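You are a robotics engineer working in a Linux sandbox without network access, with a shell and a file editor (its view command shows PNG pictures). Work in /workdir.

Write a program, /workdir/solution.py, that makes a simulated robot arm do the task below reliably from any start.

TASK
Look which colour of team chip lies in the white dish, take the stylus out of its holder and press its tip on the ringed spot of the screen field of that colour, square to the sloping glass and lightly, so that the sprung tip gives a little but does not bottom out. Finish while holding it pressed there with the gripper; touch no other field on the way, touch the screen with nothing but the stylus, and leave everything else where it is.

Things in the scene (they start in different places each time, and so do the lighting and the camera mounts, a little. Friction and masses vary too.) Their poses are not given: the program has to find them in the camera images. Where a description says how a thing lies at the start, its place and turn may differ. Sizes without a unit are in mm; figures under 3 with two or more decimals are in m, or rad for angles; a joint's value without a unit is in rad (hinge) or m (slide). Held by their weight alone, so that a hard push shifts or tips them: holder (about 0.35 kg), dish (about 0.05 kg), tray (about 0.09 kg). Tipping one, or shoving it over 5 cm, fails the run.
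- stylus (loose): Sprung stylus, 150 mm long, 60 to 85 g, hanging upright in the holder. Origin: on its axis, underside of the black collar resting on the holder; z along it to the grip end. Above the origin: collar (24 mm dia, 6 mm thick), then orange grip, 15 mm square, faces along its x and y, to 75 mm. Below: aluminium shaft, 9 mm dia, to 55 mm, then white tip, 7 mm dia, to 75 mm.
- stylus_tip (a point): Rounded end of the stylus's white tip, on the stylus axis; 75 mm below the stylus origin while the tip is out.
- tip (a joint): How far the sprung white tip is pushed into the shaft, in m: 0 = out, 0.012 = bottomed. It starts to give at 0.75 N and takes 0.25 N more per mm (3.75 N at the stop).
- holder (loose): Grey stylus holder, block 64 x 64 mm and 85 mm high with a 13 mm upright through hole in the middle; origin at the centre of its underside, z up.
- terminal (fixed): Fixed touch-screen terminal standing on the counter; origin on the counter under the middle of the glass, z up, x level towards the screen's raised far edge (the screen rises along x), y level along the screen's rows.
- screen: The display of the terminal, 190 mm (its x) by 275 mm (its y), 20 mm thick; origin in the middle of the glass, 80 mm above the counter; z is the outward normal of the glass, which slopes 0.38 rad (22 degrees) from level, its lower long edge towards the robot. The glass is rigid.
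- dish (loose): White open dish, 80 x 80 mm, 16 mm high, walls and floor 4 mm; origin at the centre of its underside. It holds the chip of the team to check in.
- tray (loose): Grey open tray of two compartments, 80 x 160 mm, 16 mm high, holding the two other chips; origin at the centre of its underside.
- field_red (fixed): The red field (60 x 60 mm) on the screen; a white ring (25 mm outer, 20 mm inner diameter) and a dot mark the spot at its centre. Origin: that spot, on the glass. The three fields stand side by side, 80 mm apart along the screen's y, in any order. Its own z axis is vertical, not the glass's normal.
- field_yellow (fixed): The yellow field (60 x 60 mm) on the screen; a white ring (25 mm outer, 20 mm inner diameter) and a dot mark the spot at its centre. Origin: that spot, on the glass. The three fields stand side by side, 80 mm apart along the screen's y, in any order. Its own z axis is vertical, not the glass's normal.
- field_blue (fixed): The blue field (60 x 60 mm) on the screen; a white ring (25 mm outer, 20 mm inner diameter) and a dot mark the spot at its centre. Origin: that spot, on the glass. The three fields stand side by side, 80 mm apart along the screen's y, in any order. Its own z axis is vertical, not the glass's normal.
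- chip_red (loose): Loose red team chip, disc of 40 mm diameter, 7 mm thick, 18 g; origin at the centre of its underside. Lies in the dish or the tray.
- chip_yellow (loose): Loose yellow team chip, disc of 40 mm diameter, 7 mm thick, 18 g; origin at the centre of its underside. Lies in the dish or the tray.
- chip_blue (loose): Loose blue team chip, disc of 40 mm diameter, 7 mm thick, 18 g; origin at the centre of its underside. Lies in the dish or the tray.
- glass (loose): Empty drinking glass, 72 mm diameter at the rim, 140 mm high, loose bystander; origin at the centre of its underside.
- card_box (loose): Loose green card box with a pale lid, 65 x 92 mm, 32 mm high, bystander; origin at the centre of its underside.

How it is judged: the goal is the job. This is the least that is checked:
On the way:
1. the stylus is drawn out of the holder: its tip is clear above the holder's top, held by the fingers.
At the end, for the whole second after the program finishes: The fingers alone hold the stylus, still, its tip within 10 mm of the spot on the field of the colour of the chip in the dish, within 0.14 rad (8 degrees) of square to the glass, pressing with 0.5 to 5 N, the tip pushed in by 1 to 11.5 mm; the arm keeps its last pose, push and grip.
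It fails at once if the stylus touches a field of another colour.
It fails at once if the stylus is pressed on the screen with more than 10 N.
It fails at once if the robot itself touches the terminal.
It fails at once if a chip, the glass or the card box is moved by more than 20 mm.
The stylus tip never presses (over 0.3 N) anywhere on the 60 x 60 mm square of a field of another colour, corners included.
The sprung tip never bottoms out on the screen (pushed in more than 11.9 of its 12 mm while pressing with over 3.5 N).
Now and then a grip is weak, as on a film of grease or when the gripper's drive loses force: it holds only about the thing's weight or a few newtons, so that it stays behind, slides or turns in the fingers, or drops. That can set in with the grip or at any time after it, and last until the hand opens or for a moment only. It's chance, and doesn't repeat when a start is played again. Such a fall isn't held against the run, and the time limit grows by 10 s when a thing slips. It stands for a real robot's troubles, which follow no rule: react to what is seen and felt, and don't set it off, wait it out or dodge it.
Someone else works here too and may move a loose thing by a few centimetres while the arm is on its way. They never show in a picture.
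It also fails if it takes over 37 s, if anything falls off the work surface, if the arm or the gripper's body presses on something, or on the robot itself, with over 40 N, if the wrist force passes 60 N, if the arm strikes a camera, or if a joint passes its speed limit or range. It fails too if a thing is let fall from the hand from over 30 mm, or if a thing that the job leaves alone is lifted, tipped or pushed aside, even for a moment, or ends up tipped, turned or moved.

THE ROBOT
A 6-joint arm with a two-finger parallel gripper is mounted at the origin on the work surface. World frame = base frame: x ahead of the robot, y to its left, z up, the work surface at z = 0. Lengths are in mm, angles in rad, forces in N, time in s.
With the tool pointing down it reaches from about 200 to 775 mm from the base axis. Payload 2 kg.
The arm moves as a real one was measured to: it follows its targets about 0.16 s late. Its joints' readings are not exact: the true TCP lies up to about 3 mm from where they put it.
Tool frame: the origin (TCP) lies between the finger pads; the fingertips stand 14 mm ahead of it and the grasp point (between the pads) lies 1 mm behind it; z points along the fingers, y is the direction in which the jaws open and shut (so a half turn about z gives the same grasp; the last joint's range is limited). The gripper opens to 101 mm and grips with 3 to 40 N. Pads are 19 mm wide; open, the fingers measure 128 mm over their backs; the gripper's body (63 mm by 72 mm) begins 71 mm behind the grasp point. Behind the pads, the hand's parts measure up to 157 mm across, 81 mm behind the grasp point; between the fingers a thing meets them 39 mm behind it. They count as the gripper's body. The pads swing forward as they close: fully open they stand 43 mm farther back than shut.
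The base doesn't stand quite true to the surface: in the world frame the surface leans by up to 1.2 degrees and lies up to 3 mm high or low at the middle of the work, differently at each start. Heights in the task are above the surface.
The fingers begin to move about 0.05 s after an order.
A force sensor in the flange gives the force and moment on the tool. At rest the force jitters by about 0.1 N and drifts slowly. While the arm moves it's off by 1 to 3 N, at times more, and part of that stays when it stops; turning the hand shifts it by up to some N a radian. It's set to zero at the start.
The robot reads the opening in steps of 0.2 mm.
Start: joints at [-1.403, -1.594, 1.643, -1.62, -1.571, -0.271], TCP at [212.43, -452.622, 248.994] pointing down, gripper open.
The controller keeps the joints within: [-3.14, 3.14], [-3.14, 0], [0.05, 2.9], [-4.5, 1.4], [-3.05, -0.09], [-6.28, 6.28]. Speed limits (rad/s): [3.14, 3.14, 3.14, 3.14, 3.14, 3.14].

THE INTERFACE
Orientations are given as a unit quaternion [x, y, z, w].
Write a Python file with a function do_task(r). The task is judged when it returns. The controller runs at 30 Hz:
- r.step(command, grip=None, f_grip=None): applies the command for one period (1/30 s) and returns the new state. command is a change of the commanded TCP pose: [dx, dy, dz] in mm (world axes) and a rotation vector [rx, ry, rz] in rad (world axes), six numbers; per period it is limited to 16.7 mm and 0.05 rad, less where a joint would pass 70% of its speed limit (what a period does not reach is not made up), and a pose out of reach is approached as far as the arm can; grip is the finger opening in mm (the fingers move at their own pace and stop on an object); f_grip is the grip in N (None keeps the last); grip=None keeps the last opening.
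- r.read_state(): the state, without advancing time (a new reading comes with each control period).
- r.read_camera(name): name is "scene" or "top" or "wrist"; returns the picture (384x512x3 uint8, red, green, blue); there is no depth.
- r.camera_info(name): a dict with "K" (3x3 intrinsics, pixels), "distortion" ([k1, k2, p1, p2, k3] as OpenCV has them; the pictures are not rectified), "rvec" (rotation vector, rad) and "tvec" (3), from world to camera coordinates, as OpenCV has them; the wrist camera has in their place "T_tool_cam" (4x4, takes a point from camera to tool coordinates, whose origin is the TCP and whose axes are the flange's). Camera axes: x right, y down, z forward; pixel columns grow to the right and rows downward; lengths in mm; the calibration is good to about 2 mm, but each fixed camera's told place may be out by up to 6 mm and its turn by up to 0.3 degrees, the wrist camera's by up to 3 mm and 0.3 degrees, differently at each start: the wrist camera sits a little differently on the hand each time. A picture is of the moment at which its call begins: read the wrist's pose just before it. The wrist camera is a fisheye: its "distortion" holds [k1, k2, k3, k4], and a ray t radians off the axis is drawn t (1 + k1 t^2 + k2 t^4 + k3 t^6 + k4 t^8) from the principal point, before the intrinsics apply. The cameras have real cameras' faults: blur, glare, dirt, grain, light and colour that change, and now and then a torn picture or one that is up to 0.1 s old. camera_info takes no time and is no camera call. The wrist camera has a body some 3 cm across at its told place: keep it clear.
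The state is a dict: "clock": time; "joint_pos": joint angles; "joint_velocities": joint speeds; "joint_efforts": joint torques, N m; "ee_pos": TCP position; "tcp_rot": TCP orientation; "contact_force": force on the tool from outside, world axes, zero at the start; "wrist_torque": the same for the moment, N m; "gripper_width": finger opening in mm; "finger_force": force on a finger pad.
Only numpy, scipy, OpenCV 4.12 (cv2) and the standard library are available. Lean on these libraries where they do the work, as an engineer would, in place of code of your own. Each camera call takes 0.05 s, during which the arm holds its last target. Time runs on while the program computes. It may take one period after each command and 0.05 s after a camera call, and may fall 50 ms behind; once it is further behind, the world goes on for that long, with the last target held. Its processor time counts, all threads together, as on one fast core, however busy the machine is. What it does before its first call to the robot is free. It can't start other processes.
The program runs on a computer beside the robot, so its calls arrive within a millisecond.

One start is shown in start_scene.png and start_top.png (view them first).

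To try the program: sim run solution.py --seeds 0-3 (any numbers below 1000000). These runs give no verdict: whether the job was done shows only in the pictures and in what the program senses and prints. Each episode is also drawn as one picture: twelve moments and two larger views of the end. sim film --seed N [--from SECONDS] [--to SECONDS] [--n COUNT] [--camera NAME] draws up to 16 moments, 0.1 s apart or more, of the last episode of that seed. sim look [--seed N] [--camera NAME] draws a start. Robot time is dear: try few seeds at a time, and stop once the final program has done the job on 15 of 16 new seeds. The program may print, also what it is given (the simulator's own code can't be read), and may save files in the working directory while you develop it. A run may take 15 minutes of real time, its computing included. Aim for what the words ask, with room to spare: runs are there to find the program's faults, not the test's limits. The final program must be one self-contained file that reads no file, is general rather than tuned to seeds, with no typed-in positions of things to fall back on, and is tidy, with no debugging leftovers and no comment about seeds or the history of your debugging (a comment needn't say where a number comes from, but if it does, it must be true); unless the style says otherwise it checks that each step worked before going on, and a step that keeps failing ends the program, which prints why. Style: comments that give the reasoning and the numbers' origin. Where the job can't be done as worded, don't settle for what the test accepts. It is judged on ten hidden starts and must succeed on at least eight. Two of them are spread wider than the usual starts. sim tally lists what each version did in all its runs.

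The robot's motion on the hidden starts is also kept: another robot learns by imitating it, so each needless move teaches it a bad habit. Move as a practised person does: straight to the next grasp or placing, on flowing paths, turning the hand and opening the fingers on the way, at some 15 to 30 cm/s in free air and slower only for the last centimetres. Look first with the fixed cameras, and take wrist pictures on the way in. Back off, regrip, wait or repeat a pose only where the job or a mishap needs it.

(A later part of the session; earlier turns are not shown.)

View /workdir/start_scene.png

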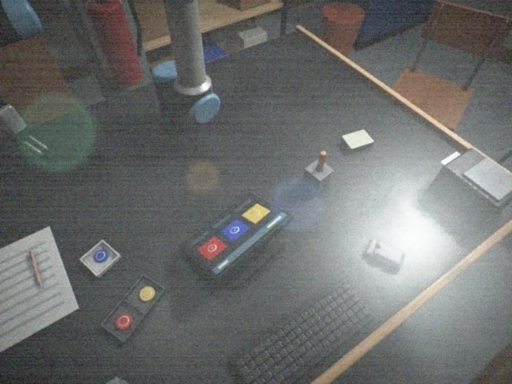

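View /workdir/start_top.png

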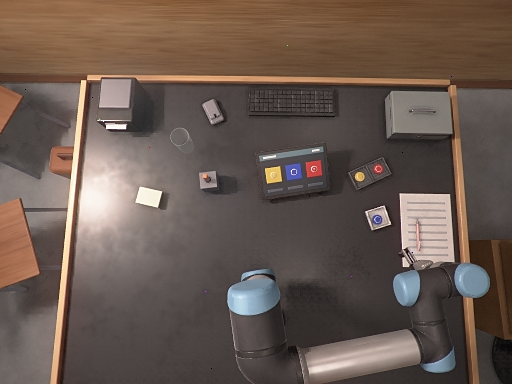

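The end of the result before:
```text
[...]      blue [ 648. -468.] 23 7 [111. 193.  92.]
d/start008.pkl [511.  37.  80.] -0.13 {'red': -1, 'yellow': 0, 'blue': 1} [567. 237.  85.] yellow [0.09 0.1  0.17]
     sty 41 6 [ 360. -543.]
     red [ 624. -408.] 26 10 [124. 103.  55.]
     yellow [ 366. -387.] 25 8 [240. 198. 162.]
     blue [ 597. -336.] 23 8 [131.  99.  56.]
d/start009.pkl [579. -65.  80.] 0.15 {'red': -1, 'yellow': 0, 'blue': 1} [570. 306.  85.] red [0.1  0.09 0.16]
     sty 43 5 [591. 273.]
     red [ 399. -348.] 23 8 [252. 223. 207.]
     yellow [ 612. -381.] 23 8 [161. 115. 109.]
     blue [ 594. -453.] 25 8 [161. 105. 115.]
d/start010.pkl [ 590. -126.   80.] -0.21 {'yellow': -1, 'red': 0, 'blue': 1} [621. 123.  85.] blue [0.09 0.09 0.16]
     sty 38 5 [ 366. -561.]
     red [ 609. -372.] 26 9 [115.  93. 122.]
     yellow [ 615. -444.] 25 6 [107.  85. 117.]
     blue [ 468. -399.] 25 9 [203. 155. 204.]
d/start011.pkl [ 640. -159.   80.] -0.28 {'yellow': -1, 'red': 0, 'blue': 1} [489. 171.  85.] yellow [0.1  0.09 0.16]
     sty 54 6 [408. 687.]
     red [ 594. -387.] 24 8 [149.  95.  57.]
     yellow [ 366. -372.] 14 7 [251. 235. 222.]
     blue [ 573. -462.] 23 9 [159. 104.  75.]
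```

```bash
cd /workdir; cat > logwrap.py <<'E'

_inner = do_task
def do_task(r):
    import pickle, glob, traceback
    L={'st':[],'im':[],'info':{n:r.camera_info(n) for n in('top','scene','wrist')}}
    class W:
        def step(s,c,grip=None,f_grip=None):
            x=r.step(c,grip,f_grip); L['st'].append((np.array(c),grip,f_grip,x)); return x
        def read_state(s): return r.read_state()
        def camera_info(s,n): return L['info'][n]
        def read_camera(s,n):
            x=r.read_state(); im=r.read_camera(n); L['im'].append((n,x,im)); return im
    try: _inner(W())
    except BaseException: traceback.print_exc(); raise
    finally:
        f='/workdir/d/run%03d.pkl'%len(glob.glob('/workdir/d/run*.pkl')); print('log',f,'end',r.read_state()['clock'])
        pickle.dump(L,open(f,'wb'))
E
cat > ex1.py <<'E'

def do_task(r):
    V=[View.fixed(np.mean([r.read_camera(n) for _ in range(2)],0,dtype='f'),r.camera_info(n)) for n in('top','scene')]
    sc=find_screen(V); st=find_stylus(V,sc); tm=find_team(V,sc)
    s=r.read_state(); P=[s['ee_pos'].copy(),Rotation.from_quat(s['tcp_rot'])]
    def go(p,R,T,every=0,grip=None,f=None,stop=None):
        p0,R0=P; w=(R*R0.inv()).as_rotvec(); n=int(T*30)
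        for k in range(1,n+1):
            u=k/n; u=u*u*(3-2*u)
            q=p0+u*(p-p0); Q=Rotation.from_rotvec(u*w)*R0
            s=r.step(np.r_[q-P[0],(Q*P[1].inv()).as_rotvec()],grip,f); P[:]=q,Q
            if every and k%every==0: r.read_camera('wrist')
            if stop and stop(s): break
        return s
    down=lambda yaw: Rotation.from_euler('ZX',[yaw,np.pi])
    R=down(np.arctan2(st[1],st[0]))
    go(st+UP*165,R,3.8,15,50)
    go(*P,0.4,6)
    go(st+UP*110,R,0.6); go(*P,0.4,6)
    go(st+UP*80,R,0.5); go(*P,0.4,6)
    go(st+UP*50,R,0.5); go(*P,0.4,6)
    s=go(*P,1.0,15,0,30); print('width',s['gripper_width'])
    go(st+UP*190,R,1.2,12); go(*P,0.4,6)
    Rs=Rotation.from_matrix(sc.axes)*down(0); sp=sc.spot(tm)
    go(sp+sc.normal*165,Rs,2.2,15); s=go(*P,0.5,6)
    go(sp+sc.normal*145,Rs,0.6); s=go(*P,0.5,6)
    f0=s['contact_force']@sc.normal
    go(sp+sc.normal*105,Rs,3.0,15,stop=lambda s:s['contact_force']@sc.normal-f0>2.0); s=go(*P,1,10)
    print(st,sp,s['contact_force']@sc.normal-f0,(s['ee_pos']-sp)@sc.normal)
E
cat p1.py ex1.py logwrap.py > run.py; sim run run.py --seeds 0-2; ls pics
```

```text
seed 0: ran (20.15 s, 0.27 s of it while the program computed)
  peaks (forces smoothed over 0.04 s; joint_speed as a share of its limit): {'wrist_N': 3.8, 'joint_speed': 0.26}
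  printed:
    width 19.067999999999998
    [378. 198.  85.] [608.42669408 -96.74924013  80.        ] 2.378866156975791 113.20676781714877
    log /workdir/d/run002.pkl end 18.85
seed 1: ran (20.07 s, 0.26 s of it while the program computed)
  peaks (forces smoothed over 0.04 s; joint_speed as a share of its limit): {'wrist_N': 4.18, 'joint_speed': 0.34}
  printed:
    width 18.841
    [342. 297.  85.] [573.   0.  80.] 2.6252276392990446 114.31705478789793
    log /workdir/d/run001.pkl end 18.775
seed 2: ran (20.29 s, 0.34 s of it while the program computed)
  peaks (forces smoothed over 0.04 s; joint_speed as a share of its limit): {'wrist_N': 3.29, 'joint_speed': 0.3}
  printed:
    width 17.025
    [405. 300.  85.] [ 543.59715    -197.61140001   80.        ] 2.882377953828876 112.13513824488935
    log /workdir/d/run000.pkl end 18.9333
seed 0 drawn, picture: /workdir/pics/film_15_0.png
seed 1 drawn, picture: /workdir/pics/film_15_1.png
seed 2 drawn, picture: /workdir/pics/film_15_2.png
3 run
film_15_0.png
film_15_1.png
film_15_2.png
look_1.png
look_2.png
look_3.png
look_4.png
```

```bash
cd /workdir; cat > v.py <<'E'
import pickle,sys,cv2,numpy as np
L=pickle.load(open(sys.argv[1],'rb'))
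ims=[(x,im) for n,x,im in L['im'] if n=='wrist']
a,b=int(sys.argv[2]),int(sys.argv[3]); st=int(sys.argv[4]) if len(sys.argv)>4 else 1
T=[]
for k,(x,im) in list(enumerate(ims))[a:b:st]:
    im=im[...,::-1].copy(); cv2.putText(im,'%d t%.1f z%.0f'%(k,x['clock'],x['ee_pos'][2]),(5,20),0,.6,(0,255,0),2); T.append(im)
while len(T)%4: T.append(T[0]*0)
cv2.imwrite('d/v.png',np.vstack([np.hstack(T[i:i+4]) for i in range(0,len(T),4)])); print(len(ims))
E
python3 v.py d/run002.pkl 1 33 2; python3 -c "import matplotlib"
```

View /workdir/d/v.png

View /workdir/pics/film_15_0.png

```text
37
Traceback (most recent call last):
  File "<string>", line 1, in <module>
    import matplotlib
ModuleNotFoundError: No module named 'matplotlib'
```

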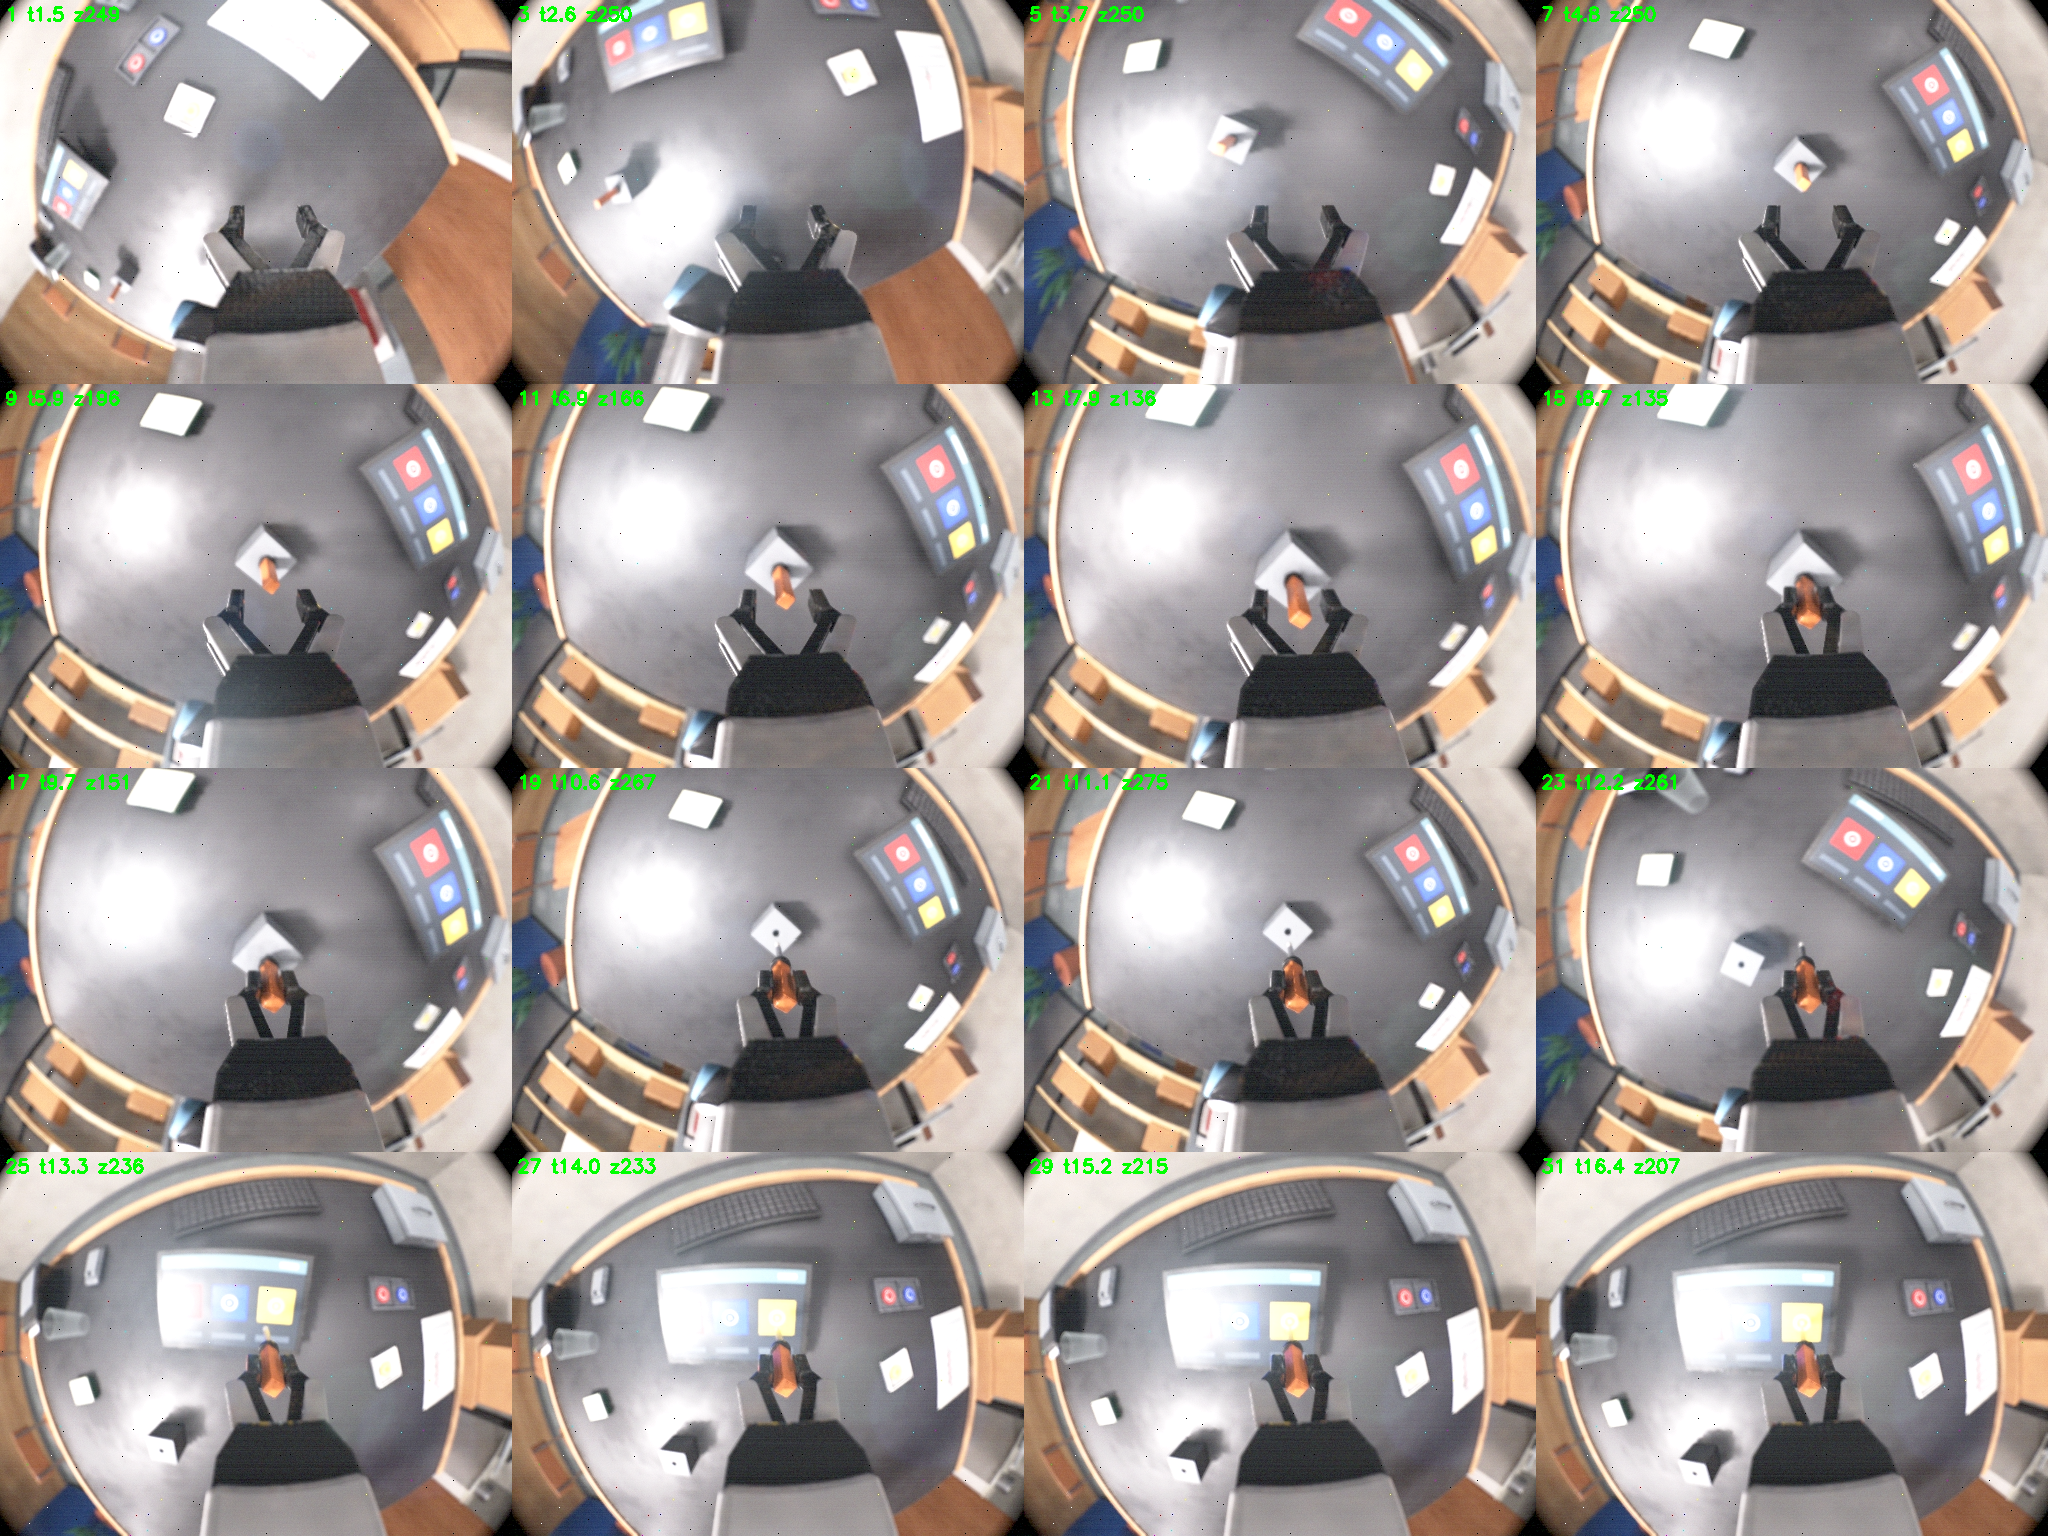

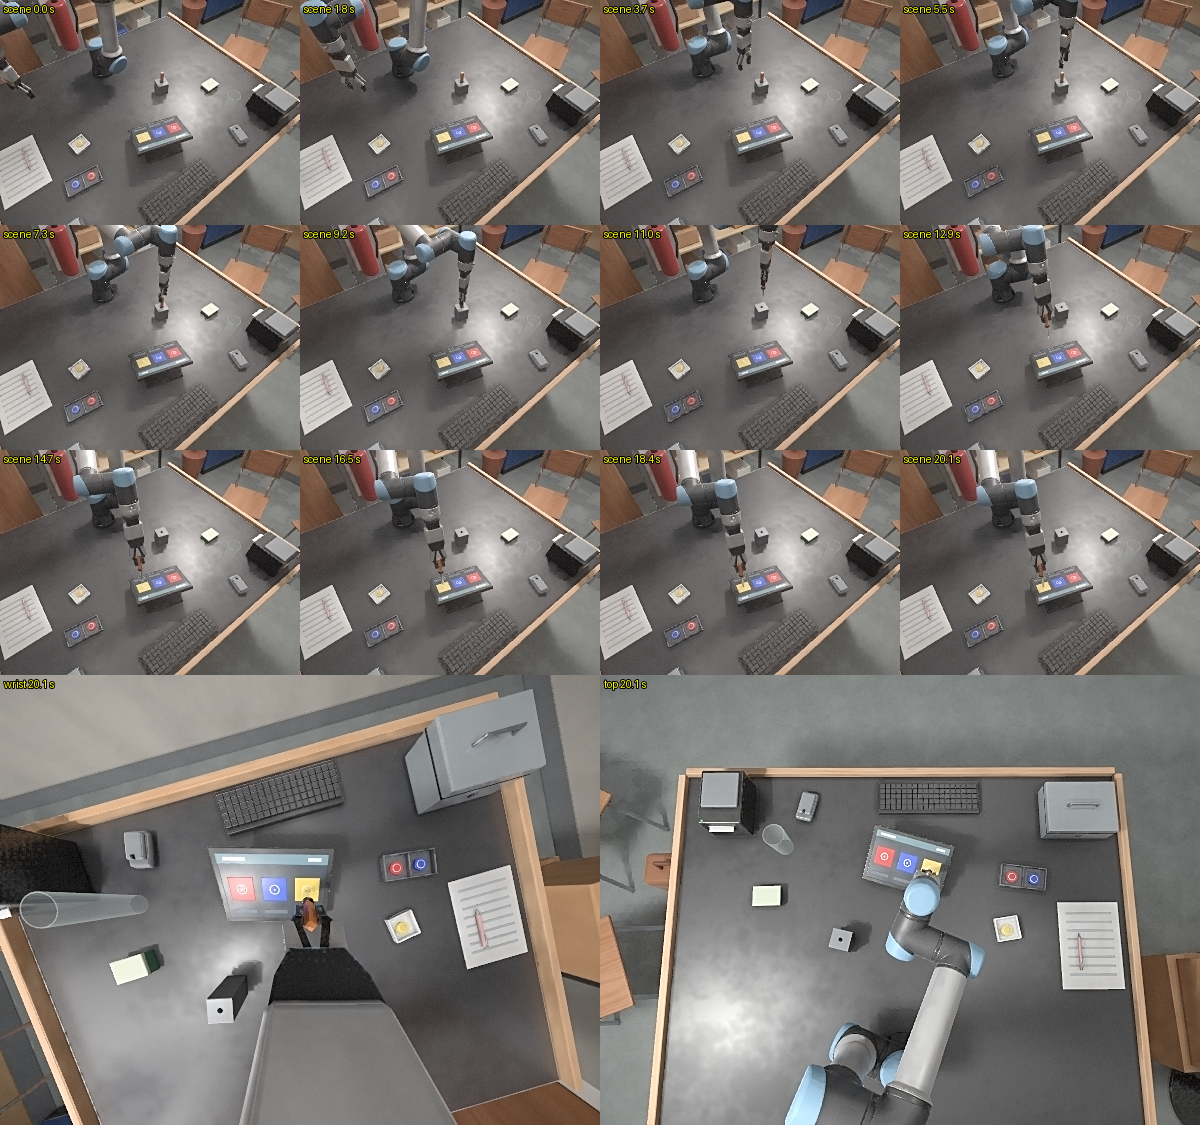

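```bash
cd /workdir; sed -i "s|f='/workdir/d/run%03d.pkl'%len(glob.glob('/workdir/d/run\*.pkl'))|f='/workdir/d/r%s_%d_%d.pkl'%(TAG,abs(L['info']['top']['tvec'][0]*100),abs(L['info']['top']['tvec'][1]*10))|" logwrap.py
cat > z.py <<'E'
import pickle,sys,cv2,numpy as np
rows=[]
for f in ('d/run002.pkl','d/run001.pkl','d/run000.pkl'):
    L=pickle.load(open(f,'rb'))
    ims=[im for n,x,im in L['im'] if n=='wrist']
    rows.append(np.hstack([cv2.resize(ims[k][135:255,230:310,::-1],None,fx=3.5,fy=3.5,interpolation=cv2.INTER_CUBIC) for k in (8,10,12,14,22,28,-1)]))
cv2.imwrite('d/v.png',np.vstack(rows))
L=pickle.load(open('d/run002.pkl','rb'))
p=L['im'][0][1]['ee_pos'].copy()
from scipy.spatial.transform import Rotation as R
np.set_printoptions(suppress=True,precision=2,linewidth=200)
for k,(c,g,f,x) in enumerate(L['st']):
    p+=c[:3]
    if k%4==0 or 40<k<62: print('%.2f'%x['clock'],p-x['ee_pos'],x['ee_pos'],R.from_quat(x['tcp_rot']).inv().apply(x['contact_force']),x['contact_force'],'%.1f %.1f'%(x['gripper_width'],x['finger_force']),x['wrist_torque'])
E
python3 z.py
```

View /workdir/d/v.png

```text
0.50 [ 0.03  0.15 -0.01] [ 212.43 -452.62  248.99] [ 0.08  0.03 -0.02] [ 0.01 -0.09  0.02] 100.8 0.0 [-0.01  0.01  0.  ]
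0.63 [0.8  3.17 0.02] [ 212.55 -452.14  248.97] [0.05 0.12 0.31] [-0.08 -0.1  -0.31] 93.3 0.0 [-0.03  0.01 -0.  ]
0.77 [2.   7.82 0.06] [ 213.36 -448.92  248.95] [-0.23  1.22 -0.4 ] [-1.2  -0.32  0.4 ] 78.5 0.0 [-0.04  0.02  0.  ]
0.90 [ 3.2  12.55  0.07] [ 215.2  -441.71  248.95] [0.16 0.88 0.44] [-0.71 -0.54 -0.44] 58.8 0.0 [-0.04  0.03  0.01]
1.08 [ 3.36 13.4  -0.04] [ 219.02 -426.93  249.09] [-0.72  0.58 -0.04] [-0.86  0.35  0.04] 49.9 0.0 [-0.02  0.02 -0.  ]
1.22 [ 5.06 20.11  0.02] [ 222.15 -414.63  249.06] [ 0.18 -0.17  1.01] [ 0.23 -0.07 -1.01] 49.9 0.0 [-0.07  0.03  0.  ]
1.35 [ 6.11 24.49 -0.01] [ 226.71 -396.97  249.13] [-1.02  1.16  1.42] [-1.53  0.22 -1.42] 49.9 0.0 [-0.06  0.05  0.  ]
1.48 [ 6.9  27.92 -0.09] [ 232.22 -375.65  249.24] [-0.87  0.96 -0.24] [-1.29  0.14  0.24] 49.9 0.0 [-0.03  0.07  0.01]
1.67 [ 6.31 25.71 -0.16] [ 239.71 -346.34  249.36] [-0.57  1.51  0.25] [-1.52 -0.55 -0.25] 49.9 0.0 [-0.04  0.08  0.01]
1.80 [ 7.9  32.12 -0.06] [ 245.53 -323.62  249.3 ] [-1.91  2.1   0.55] [-2.84 -0.06 -0.55] 49.9 0.0 [-0.07  0.09  0.  ]
1.93 [ 8.5  35.13 -0.12] [ 252.76 -295.82  249.4 ] [-1.05  0.93 -0.48] [-1.4   0.02  0.48] 49.9 0.0 [-0.02  0.1   0.01]
1.97 [ 8.61 35.68 -0.13] [ 254.68 -288.44  249.43] [-0.48  1.77  0.44] [-1.54 -1.01 -0.44] 49.9 0.0 [-0.02  0.09  0.02]
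2.00 [ 8.7  36.15 -0.14] [ 256.63 -280.91  249.45] [-1.95  2.24  0.1 ] [-2.93 -0.44 -0.1 ] 49.9 0.0 [-0.01  0.11  0.02]
2.03 [ 8.77 36.61 -0.15] [ 258.61 -273.28  249.47] [-1.54  0.79 -0.08] [-1.69  0.37  0.08] 49.9 0.0 [-0.03  0.11  0.02]
2.07 [ 8.85 37.01 -0.14] [ 260.61 -265.53  249.48] [-1.54  2.72  0.92] [-2.89 -1.18 -0.92] 49.9 0.0 [-0.03  0.14  0.02]
2.15 [ 6.16 26.54 -0.18] [ 265.38 -246.85  249.53] [-4.23  0.24  0.73] [-3.58  2.27 -0.73] 49.9 0.0 [0.25 0.04 0.01]
2.18 [ 6.83 28.96 -0.21] [ 266.82 -241.    249.57] [-3.63  2.42  0.37] [-4.36  0.09 -0.37] 49.9 0.0 [-0.01  0.12  0.03]
2.22 [ 7.53 31.52 -0.17] [ 268.24 -235.24  249.55] [-3.26  4.22  0.1 ] [-5.07 -1.68 -0.1 ] 49.9 0.0 [-0.11  0.15  0.01]
2.25 [ 8.1  33.71 -0.11] [ 269.8  -229.05  249.49] [-2.31  2.7  -0.77] [-3.41 -1.    0.77] 49.9 0.0 [-0.12  0.17  0.02]
2.28 [ 8.5  35.39 -0.07] [ 271.54 -222.33  249.47] [-2.63  1.04 -0.25] [-2.78  0.52  0.25] 49.9 0.0 [-0.06  0.13  0.03]
2.32 [ 8.78 36.65 -0.04] [ 273.41 -215.14  249.46] [-3.86  1.86 -1.35] [-4.26  0.4   1.35] 49.9 0.0 [-0.05  0.13  0.02]
2.35 [ 8.97 37.59 -0.03] [ 275.37 -207.59  249.46] [-2.67  2.7   0.83] [-3.66 -1.   -0.83] 49.9 0.0 [-0.09  0.15  0.01]
2.38 [ 9.09 38.29 -0.05] [ 277.42 -199.79  249.49] [-3.49  3.39  1.1 ] [-4.69 -1.28 -1.1 ] 49.9 0.0 [-0.06  0.16  0.02]
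2.42 [ 9.15 38.78 -0.03] [ 279.53 -191.75  249.49] [-3.06  2.17  0.18] [-3.72 -0.49 -0.18] 49.9 0.0 [-0.04  0.13  0.02]
2.45 [ 9.2  39.15 -0.03] [ 281.65 -183.58  249.5 ] [-4.11  1.67  0.62] [-4.43  0.35 -0.62] 49.9 0.0 [-0.03  0.14  0.04]
2.48 [ 9.22 39.43 -0.04] [ 283.81 -175.3   249.52] [-3.81  3.24  0.83] [-4.83 -1.29 -0.83] 49.9 0.0 [-0.06  0.13  0.04]
2.52 [ 9.23 39.63 -0.05] [ 285.98 -166.94  249.54] [-4.2   3.28  0.46] [-5.17 -1.26 -0.46] 49.9 0.0 [-0.04  0.15  0.05]
2.55 [ 9.24 39.77 -0.04] [ 288.15 -158.52  249.55] [-3.75  2.67  0.28] [-4.49 -0.99 -0.28] 49.9 0.0 [-0.05  0.14  0.02]
2.58 [ 9.23 39.88 -0.04] [ 290.33 -150.08  249.56] [-4.09  2.44 -0.05] [-4.7  -0.74  0.04] 49.9 0.0 [-0.02  0.15  0.03]
2.62 [ 9.22 39.93 -0.03] [ 292.52 -141.58  249.56] [-4.1   2.69  0.41] [-4.79 -1.07 -0.41] 49.9 0.0 [-0.02  0.16  0.05]
2.70 [ 6.31 28.28 -0.09] [ 297.6  -121.41  249.63] [-4.81 -0.    1.44] [-4.58  1.47 -1.44] 49.9 0.0 [0.22 0.11 0.03]
2.73 [ 6.99 30.49 -0.07] [ 299.08 -115.11  249.63] [-3.98  1.64  1.72] [-4.28 -0.42 -1.73] 49.9 0.0 [-0.03  0.17  0.03]
2.83 [ 8.54 36.26  0.01] [303.98 -95.53 249.59] [-4.59  2.06  0.31] [-4.95 -0.88 -0.31] 49.9 0.0 [-0.11  0.21  0.03]
2.97 [ 8.92 38.45  0.05] [312.04 -64.56 249.6 ] [-4.82  1.92 -0.64] [-5.07 -1.08  0.64] 49.9 0.0 [-0.06  0.21  0.04]
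3.10 [ 8.77 38.06  0.01] [320.38 -32.   249.69] [-4.78  1.12 -0.46] [-4.86 -0.7   0.46] 49.9 0.0 [-0.07  0.2   0.07]
3.28 [ 6.45 27.93 -0.02] [330.54   8.94 249.77] [-6.    2.58  0.39] [-5.96 -2.66 -0.39] 49.9 0.0 [-0.04  0.21  0.05]
3.42 [ 7.72 32.68 -0.04] [336.68  33.33 249.84] [-8.03  2.89 -0.37] [-7.79 -3.48  0.37] 49.9 0.0 [-0.13  0.24  0.07]
3.55 [ 7.57 32.28 -0.07] [343.73  60.83 249.9 ] [-6.82  3.22  1.3 ] [-6.29 -4.16 -1.3 ] 49.9 0.0 [-0.11  0.25  0.06]
3.68 [ 7.04 30.01 -0.1 ] [350.56  87.84 249.97] [-7.3   2.11 -0.04] [-6.7  -3.59  0.04] 49.9 0.0 [-0.09  0.21  0.07]
3.87 [ 5.24 21.84 -0.03] [357.97 118.05 249.94] [-7.49  1.86  0.81] [-6.67 -3.89 -0.8 ] 49.9 0.0 [-0.16  0.28  0.08]
4.00 [ 5.36 22.29 -0.07] [362.68 136.61 250.01] [-8.88  0.49  0.45] [-8.23 -3.35 -0.45] 49.9 0.0 [-0.13  0.25  0.07]
4.13 [ 4.66 19.37 -0.07] [367.36 155.17 250.04] [-8.87  3.66  0.29] [-6.91 -6.67 -0.29] 49.9 0.0 [-0.15  0.22  0.07]
4.27 [ 3.7  15.29 -0.03] [371.36 171.18 250.02] [-8.47  2.08  0.07] [-6.91 -5.33 -0.07] 49.9 0.0 [-0.13  0.23  0.08]
4.45 [2.19 8.78 0.02] [374.88 185.56 249.97] [-8.14  1.19  0.78] [-6.8  -4.63 -0.78] 49.9 0.0 [-0.18  0.25  0.06]
4.58 [1.28 5.2  0.  ] [376.67 192.64 250.  ] [-8.48  1.23  0.37] [-7.01 -4.93 -0.37] 49.9 0.0 [-0.16  0.24  0.08]
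4.72 [ 0.36  1.41 -0.04] [377.63 196.58 250.04] [-8.87  0.94 -0.12] [-7.44 -4.92  0.12] 49.9 0.0 [-0.14  0.25  0.07]
4.90 [ 0.04  0.17 -0.01] [377.95 197.82 250.01] [-8.83  1.11  0.45] [-7.31 -5.08 -0.45] 49.9 0.0 [-0.18  0.25  0.09]
5.03 [ 0.    0.04 -0.  ] [377.99 197.95 250.  ] [-9.07  1.11  0.51] [-7.52 -5.19 -0.51] 49.9 0.0 [-0.2   0.27  0.09]
5.22 [-0.02  0.   -3.92] [378.01 197.99 249.85] [-9.07  1.45 -0.19] [-7.36 -5.5   0.19] 49.9 0.0 [-0.18  0.26  0.11]
5.35 [ -0.16  -0.02 -13.85] [378.15 198.01 245.37] [-8.51  0.75 -1.31] [-7.2  -4.61  1.31] 49.9 0.0 [-0.18  0.25  0.09]
5.48 [ -0.2   -0.03 -19.43] [378.19 198.02 232.92] [-9.21  1.43 -0.17] [-7.49 -5.54  0.16] 49.9 0.0 [-0.17  0.23  0.09]
5.62 [ -0.17  -0.03 -17.38] [378.16 198.02 216.46] [-9.16  0.3  -0.26] [-7.98 -4.52  0.25] 49.9 0.0 [-0.18  0.25  0.08]
5.75 [ 0.    0.02 -7.57] [377.99 197.98 202.57] [-8.65  1.41  0.15] [-7.01 -5.26 -0.14] 49.9 0.0 [-0.17  0.24  0.08]
5.88 [ 0.01  0.02 -1.74] [377.98 197.97 196.74] [-8.56  1.43 -0.21] [-6.92 -5.24  0.21] 49.9 0.0 [-0.16  0.2   0.07]
6.07 [ 0.02  0.   -0.19] [377.97 197.99 195.19] [-8.53  0.91 -0.16] [-7.13 -4.77  0.16] 49.9 0.0 [-0.15  0.25  0.07]
6.25 [-0.01  0.02 -0.41] [377.99 197.97 195.03] [-8.61  0.86  0.19] [-7.22 -4.76 -0.19] 49.9 0.0 [-0.18  0.24  0.08]
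6.38 [-0.09 -0.01 -6.74] [378.08 198.01 193.96] [-8.58  1.12 -0.35] [-7.08 -4.98  0.34] 49.9 0.0 [-0.16  0.23  0.07]
6.52 [ -0.13  -0.02 -12.05] [378.12 198.01 187.61] [-9.78  1.18  0.09] [-8.11 -5.58 -0.09] 49.9 0.0 [-0.17  0.25  0.07]
6.65 [ -0.08  -0.01 -10.91] [378.07 198.   177.37] [-8.3   1.43  0.36] [-6.69 -5.11 -0.36] 49.9 0.0 [-0.17  0.24  0.07]
6.78 [ 0.06  0.01 -3.85] [377.93 197.98 168.86] [-9.49  0.88  0.52] [-8.   -5.18 -0.51] 49.9 0.0 [-0.17  0.28  0.09]
6.92 [ 0.05  0.01 -0.82] [377.94 197.98 165.82] [-9.12  0.52 -0.18] [-7.84 -4.69  0.18] 49.9 0.0 [-0.17  0.25  0.08]
7.10 [ 0.01  0.01 -0.09] [377.98 197.98 165.09] [-8.82  0.47 -0.04] [-7.59 -4.51  0.05] 49.9 0.0 [-0.17  0.26  0.08]
7.28 [-0.   -0.01 -1.46] [377.99 198.   165.  ] [-8.62  0.63 -0.18] [-7.34 -4.56  0.18] 49.9 0.0 [-0.15  0.26  0.09]
7.42 [-0.08 -0.01 -8.46] [378.07 198.   162.9 ] [-9.35  0.69 -0.28] [-7.97 -4.95  0.28] 49.9 0.0 [-0.19  0.26  0.1 ]
7.55 [ -0.14  -0.03 -12.41] [378.13 198.02 155.19] [-8.04  0.74 -0.2 ] [-6.78 -4.38  0.2 ] 49.9 0.0 [-0.16  0.23  0.08]
7.68 [-0.06  0.   -9.45] [378.05 197.99 144.83] [-9.43  0.59 -0.05] [-8.08 -4.9   0.05] 49.9 0.0 [-0.16  0.25  0.07]
7.82 [ 0.07  0.03 -2.68] [377.92 197.96 137.68] [-8.36  0.85  0.43] [-7.01 -4.64 -0.43] 49.9 0.0 [-0.19  0.24  0.08]
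8.00 [ 0.02  0.01 -0.3 ] [377.97 197.98 135.3 ] [-8.72  0.97 -0.1 ] [-7.27 -4.91  0.1 ] 49.9 0.0 [-0.19  0.24  0.08]
8.13 [ 0.    0.01 -0.07] [377.99 197.99 135.08] [-8.36  1.21  0.23] [-6.84 -4.95 -0.23] 49.9 0.0 [-0.15  0.25  0.09]
8.32 [-0.01  0.   -0.01] [378.   197.99 135.01] [-8.3   0.89 -0.07] [-6.94 -4.64  0.07] 44.9 0.0 [-0.18  0.22  0.07]
8.45 [-0.01 -0.   -0.02] [378.   197.99 135.02] [-8.33  0.93 -0.4 ] [-6.94 -4.69  0.4 ] 28.1 0.0 [-0.17  0.22  0.08]
8.58 [-0.14 -0.02 -0.21] [378.13 198.01 135.21] [-9.14  0.57 -3.82] [-7.83 -4.74  3.81] 19.1 25.6 [-0.23  0.54  0.08]
8.72 [-0.13 -0.02 -0.22] [378.12 198.01 135.22] [-9.24  0.94 -3.84] [-7.75 -5.12  3.84] 19.1 25.6 [-0.21  0.51  0.08]
8.90 [-0.12 -0.02 -0.21] [378.11 198.02 135.21] [-9.43  0.76 -3.65] [-8.   -5.04  3.65] 19.1 25.6 [-0.23  0.51  0.08]
9.03 [-0.12 -0.02 -0.21] [378.11 198.02 135.21] [-9.14  0.91 -3.92] [-7.68 -5.05  3.92] 19.1 25.6 [-0.21  0.5   0.09]
9.17 [-0.13 -0.03 -0.21] [378.12 198.02 135.21] [-9.28  0.86 -3.85] [-7.82 -5.07  3.85] 19.1 25.6 [-0.22  0.49  0.09]
9.35 [-0.14 -0.01  0.1 ] [378.13 198.   135.22] [-9.18  1.02 -3.71] [-7.66 -5.17  3.71] 19.1 25.6 [-0.24  0.5   0.08]
9.48 [0.1  0.02 6.41] [377.89 197.97 135.95] [-8.58  1.29  1.16] [-7.   -5.12 -1.15] 19.1 26.1 [-0.17  0.24  0.07]
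9.62 [ 0.15  0.02 14.67] [377.84 197.97 142.2 ] [-7.99  1.68  1.21] [-6.3  -5.19 -1.21] 19.1 26.1 [-0.16  0.24  0.09]
9.80 [-0.14 -0.02 15.42] [378.13 198.01 161.17] [-8.39  0.86 -0.09] [-7.03 -4.65  0.09] 19.1 26.1 [-0.17  0.21  0.09]
9.93 [-0.    0.01 23.57] [377.99 197.98 175.61] [-9.46  0.11  2.16] [-8.33 -4.49 -2.15] 19.1 26.1 [-0.17  0.26  0.09]
10.07 [-0.18 -0.03 26.38] [378.17 198.02 195.96] [-8.12  0.63  2.03] [-6.9  -4.33 -2.03] 19.1 26.1 [-0.17  0.24  0.08]
10.25 [-0.41 -0.06 17.71] [378.4  198.05 226.07] [-9.67  0.08 -0.4 ] [-8.53 -4.55  0.39] 19.1 26.1 [-0.17  0.23  0.08]
10.38 [-0.14 -0.03 19.32] [378.13 198.02 241.86] [-9.    0.77  1.76] [-7.61 -4.86 -1.75] 19.1 26.1 [-0.17  0.26  0.09]
10.52 [-0.18 -0.03 14.41] [378.17 198.02 257.83] [-8.94  1.24  0.85] [-7.34 -5.25 -0.85] 19.1 26.1 [-0.19  0.26  0.08]
10.70 [-0.15 -0.01  3.37] [378.14 198.01 271.64] [-8.11  1.46 -0.05] [-6.51 -5.06  0.05] 19.1 26.1 [-0.16  0.25  0.08]
10.83 [-0.04 -0.    0.75] [378.03 197.99 274.25] [-9.08  0.94  0.65] [-7.61 -5.04 -0.65] 19.1 26.1 [-0.17  0.24  0.09]
11.02 [-0.   -0.01  0.12] [377.99 198.   274.88] [-8.68  0.9   1.14] [-7.27 -4.83 -1.14] 19.1 26.1 [-0.18  0.25  0.08]
11.20 [ 0.14 -0.18  0.04] [377.97 197.99 274.94] [-8.67  0.84  1.09] [-7.29 -4.77 -1.09] 19.1 26.1 [-0.17  0.26  0.07]
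11.33 [ 2.44 -3.92 -0.55] [378.35 197.38 274.87] [-9.3   0.44  1.3 ] [-8.04 -4.7  -1.31] 19.1 26.1 [-0.13  0.27  0.1 ]
11.47 [ 5.86 -9.51 -1.38] [380.84 193.43 274.26] [-9.09  0.58  2.01] [-7.83 -4.63 -2.06] 19.1 26.1 [-0.12  0.3   0.08]
11.60 [  9.09 -14.85  -2.18] [386.26 184.78 272.96] [-9.29  0.36  0.36] [-8.22 -4.33 -0.52] 19.1 26.1 [-0.13  0.32  0.09]
11.78 [  9.37 -15.28  -2.2 ] [396.93 167.52 270.31] [-7.95  2.    0.76] [-6.51 -4.93 -1.05] 19.1 26.1 [-0.14  0.33  0.07]
11.92 [ 13.44 -22.12  -3.27] [405.64 153.71 268.28] [-6.98  1.48 -0.1 ] [-6.   -3.84 -0.28] 19.1 26.1 [-0.08  0.4   0.06]
12.05 [ 15.63 -25.9   -3.79] [417.61 134.61 265.35] [-8.12  0.72  1.88] [-7.32 -3.15 -2.55] 19.1 26.1 [-0.12  0.42  0.06]
12.18 [ 16.89 -28.14  -4.11] [431.42 112.49 262.  ] [-7.05  1.56  0.36] [-6.36 -3.24 -1.13] 19.1 26.1 [-0.08  0.49  0.04]
12.37 [ 14.66 -24.21  -3.45] [449.19  83.46 257.57] [-7.33  0.82  1.36] [-6.78 -2.05 -2.45] 19.1 26.1 [-0.04  0.59  0.06]
12.50 [ 17.04 -28.39  -4.1 ] [462.34  62.54 254.44] [-7.11  0.29  0.89] [-6.74 -1.09 -2.18] 19.1 26.1 [-0.01  0.61  0.04]
12.63 [ 17.2  -28.73  -4.16] [477.25  38.52 250.83] [-7.33  1.3  -0.64] [-7.24 -1.62 -0.92] 19.1 26.1 [-0.03  0.69  0.04]
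12.77 [ 16.42 -27.44  -3.95] [492.19  14.35 247.18] [-6.78  2.14  0.48] [-6.5  -2.03 -2.09] 19.1 26.1 [-0.    0.71  0.04]
12.95 [ 13.09 -21.62  -3.1 ] [508.31 -12.12 243.22] [-5.72  3.    0.01] [-5.75 -2.48 -1.56] 19.1 26.1 [0.06 0.75 0.03]
13.08 [ 12.72 -21.05  -3.07] [519.62 -30.38 240.52] [-4.14  1.85  0.55] [-4.   -1.29 -1.77] 19.1 26.1 [0.07 0.8  0.02]
13.22 [ 10.63 -17.53  -2.49] [530.36 -47.89 237.84] [-5.17  2.76  0.47] [-5.18 -1.8  -2.12] 19.1 26.1 [ 0.08  0.82 -0.01]
13.40 [ 5.26 -8.54 -1.07] [541.63 -66.41 234.99] [-4.97  2.61  1.22] [-4.74 -1.5  -2.89] 19.1 26.1 [ 0.05  0.83 -0.02]
13.53 [ 3.53 -5.66 -0.69] [546.06 -73.64 233.95] [-5.47  1.29  1.35] [-4.78 -0.02 -3.24] 19.1 26.1 [0.14 0.86 0.02]
13.67 [ 1.05 -1.59 -0.09] [548.65 -77.9  233.32] [-4.53  2.43  1.29] [-4.26 -1.3  -2.87] 19.1 26.1 [0.11 0.87 0.01]
13.85 [ 0.17 -0.2   0.1 ] [549.53 -79.29 233.13] [-4.62  2.15  0.98] [-4.37 -0.96 -2.62] 19.1 26.1 [0.16 0.87 0.  ]
13.98 [ 0.07 -0.06  0.1 ] [549.63 -79.42 233.13] [-4.74  2.07  0.64] [-4.58 -0.81 -2.35] 19.1 26.1 [0.16 0.89 0.03]
14.17 [ 0.05 -0.03  0.11] [549.65 -79.46 233.12] [-4.92  1.83  0.69] [-4.65 -0.54 -2.47] 19.1 26.1 [0.17 0.88 0.03]
14.30 [ 0.85 -0.26 -2.08] [549.75 -79.49 232.97] [-4.8   1.86  0.59] [-4.6  -0.59 -2.33] 19.1 26.1 [0.17 0.9  0.01]
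14.43 [ 2.04 -0.62 -5.31] [550.63 -79.74 230.79] [-4.85  2.7   1.38] [-4.59 -1.47 -3.08] 19.1 26.1 [0.16 0.89 0.01]
14.57 [ 2.54 -0.75 -6.55] [552.43 -80.29 226.03] [-4.56  2.96  0.52] [-4.71 -1.7  -2.17] 19.1 26.1 [0.15 0.9  0.02]
14.70 [ 2.06 -0.6  -5.18] [554.52 -80.91 220.48] [-4.74  2.31  1.24] [-4.43 -1.1  -2.91] 19.1 26.1 [0.17 0.91 0.02]
14.83 [ 0.79 -0.24 -1.7 ] [556.03 -81.34 216.36] [-5.05  2.68  1.04] [-4.89 -1.35 -2.84] 19.1 26.1 [ 0.16  0.88 -0.  ]
14.97 [ 0.23 -0.07 -0.24] [556.59 -81.51 214.9 ] [-4.57  2.55  0.68] [-4.55 -1.32 -2.32] 19.1 26.1 [0.15 0.87 0.01]
15.15 [ 0.08 -0.02  0.07] [556.74 -81.56 214.59] [-5.09  2.59  0.66] [-5.03 -1.22 -2.49] 19.1 26.1 [0.15 0.89 0.02]
15.33 [ 0.06 -0.02  0.11] [556.76 -81.57 214.55] [-4.59  2.44  0.69] [-4.53 -1.21 -2.34] 19.1 26.1 [0.16 0.88 0.01]
15.47 [ 0.09 -0.04 -0.02] [556.77 -81.56 214.56] [-4.6   2.65  0.75] [-4.58 -1.42 -2.4 ] 19.1 26.1 [0.14 0.9  0.01]
15.60 [ 0.24 -0.07 -0.39] [556.82 -81.58 214.4 ] [-4.4   3.09  0.59] [-4.58 -1.87 -2.18] 19.1 26.1 [0.17 0.88 0.  ]
15.73 [ 0.4  -0.12 -0.84] [557.01 -81.64 213.97] [-4.12  2.13  0.82] [-3.98 -1.05 -2.29] 19.1 26.1 [ 0.16  0.86 -0.  ]
15.87 [ 0.55 -0.16 -1.22] [557.32 -81.73 213.13] [-4.86  1.99  0.76] [-4.62 -0.71 -2.5 ] 19.1 26.1 [0.17 0.88 0.03]
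16.05 [ 0.62 -0.18 -1.41] [557.84 -81.88 211.8 ] [-4.92  2.34  0.69] [-4.8  -1.03 -2.46] 19.1 26.1 [0.17 0.88 0.02]
16.18 [ 0.79 -0.25 -1.84] [558.34 -82.01 210.46] [-4.75  2.46  0.73] [-4.67 -1.2  -2.44] 19.1 26.1 [0.17 0.88 0.02]
16.32 [ 0.92 -0.27 -2.13] [558.98 -82.21 208.77] [-5.01  2.32  0.4 ] [-4.98 -0.95 -2.23] 19.1 26.1 [0.16 0.89 0.  ]
16.50 [ 0.73 -0.21 -1.65] [559.99 -82.52 206.12] [-4.53  2.    1.24] [-4.15 -0.86 -2.83] 19.1 26.1 [0.17 0.87 0.02]
16.63 [ 0.97 -0.29 -2.33] [560.63 -82.7  204.51] [-4.83  2.15  0.87] [-4.6  -0.89 -2.6 ] 19.1 26.1 [0.19 0.89 0.01]
16.77 [ 1.09 -0.32 -2.63] [561.43 -82.94 202.4 ] [-5.12  2.49  0.99] [-4.91 -1.15 -2.82] 19.1 26.1 [0.18 0.89 0.03]
16.90 [ 1.14 -0.33 -2.75] [562.33 -83.2  200.07] [-3.83  2.2   1.  ] [-3.68 -1.21 -2.34] 19.1 26.1 [ 0.14  0.88 -0.01]
17.08 [ 0.92 -0.27 -2.07] [563.49 -83.54 196.92] [-4.13  2.34 -0.  ] [-4.34 -1.16 -1.53] 19.1 26.1 [0.17 0.89 0.  ]
17.22 [ 1.08 -0.32 -2.61] [564.27 -83.77 195.  ] [-4.75  2.42  0.99] [-4.57 -1.18 -2.68] 19.1 26.1 [0.17 0.89 0.01]
17.35 [ 1.11 -0.34 -2.69] [565.15 -84.02 192.68] [-4.71  2.69  0.94] [-4.62 -1.44 -2.62] 19.1 26.1 [0.16 0.9  0.02]
17.48 [ 1.04 -0.32 -2.72] [566.1  -84.3  190.42] [-4.98  2.96  0.11] [-5.24 -1.54 -1.95] 19.1 26.2 [0.14 0.95 0.  ]
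17.67 [ 0.8  -0.22 -2.17] [567.18 -84.64 187.7 ] [-5.58  2.9  -1.21] [-6.22 -1.2  -0.95] 19.1 26.3 [ 0.16  0.98 -0.  ]
17.80 [ 0.34 -0.08 -1.04] [567.84 -84.84 186.06] [-5.18  1.93 -1.99] [-5.87 -0.28 -0.08] 19.1 26.3 [0.2  0.97 0.03]
17.93 [ 0.06 -0.   -0.34] [568.12 -84.92 185.36] [-4.98  1.98 -2.1 ] [-5.74 -0.37  0.1 ] 19.1 26.4 [0.17 0.96 0.02]
18.12 [-0.03  0.02 -0.17] [568.2  -84.94 185.19] [-4.8   1.9  -2.06] [-5.54 -0.35  0.13] 19.1 26.4 [0.19 0.98 0.02]
18.25 [-0.04  0.01 -0.16] [568.21 -84.93 185.18] [-4.93  2.2  -2.26] [-5.81 -0.58  0.27] 19.1 26.4 [0.2  0.95 0.01]
18.38 [-0.04  0.   -0.15] [568.21 -84.93 185.17] [-4.83  1.55 -1.96] [-5.44 -0.02  0.03] 19.1 26.4 [0.21 0.96 0.03]
18.57 [-0.05  0.01 -0.15] [568.22 -84.93 185.17] [-4.91  1.96 -2.16] [-5.7  -0.37  0.18] 19.1 26.4 [0.22 0.95 0.04]
18.70 [-0.05 -0.   -0.16] [568.23 -84.92 185.18] [-4.72  2.03 -1.91] [-5.46 -0.51  0.03] 19.1 26.4 [0.23 0.97 0.03]
```

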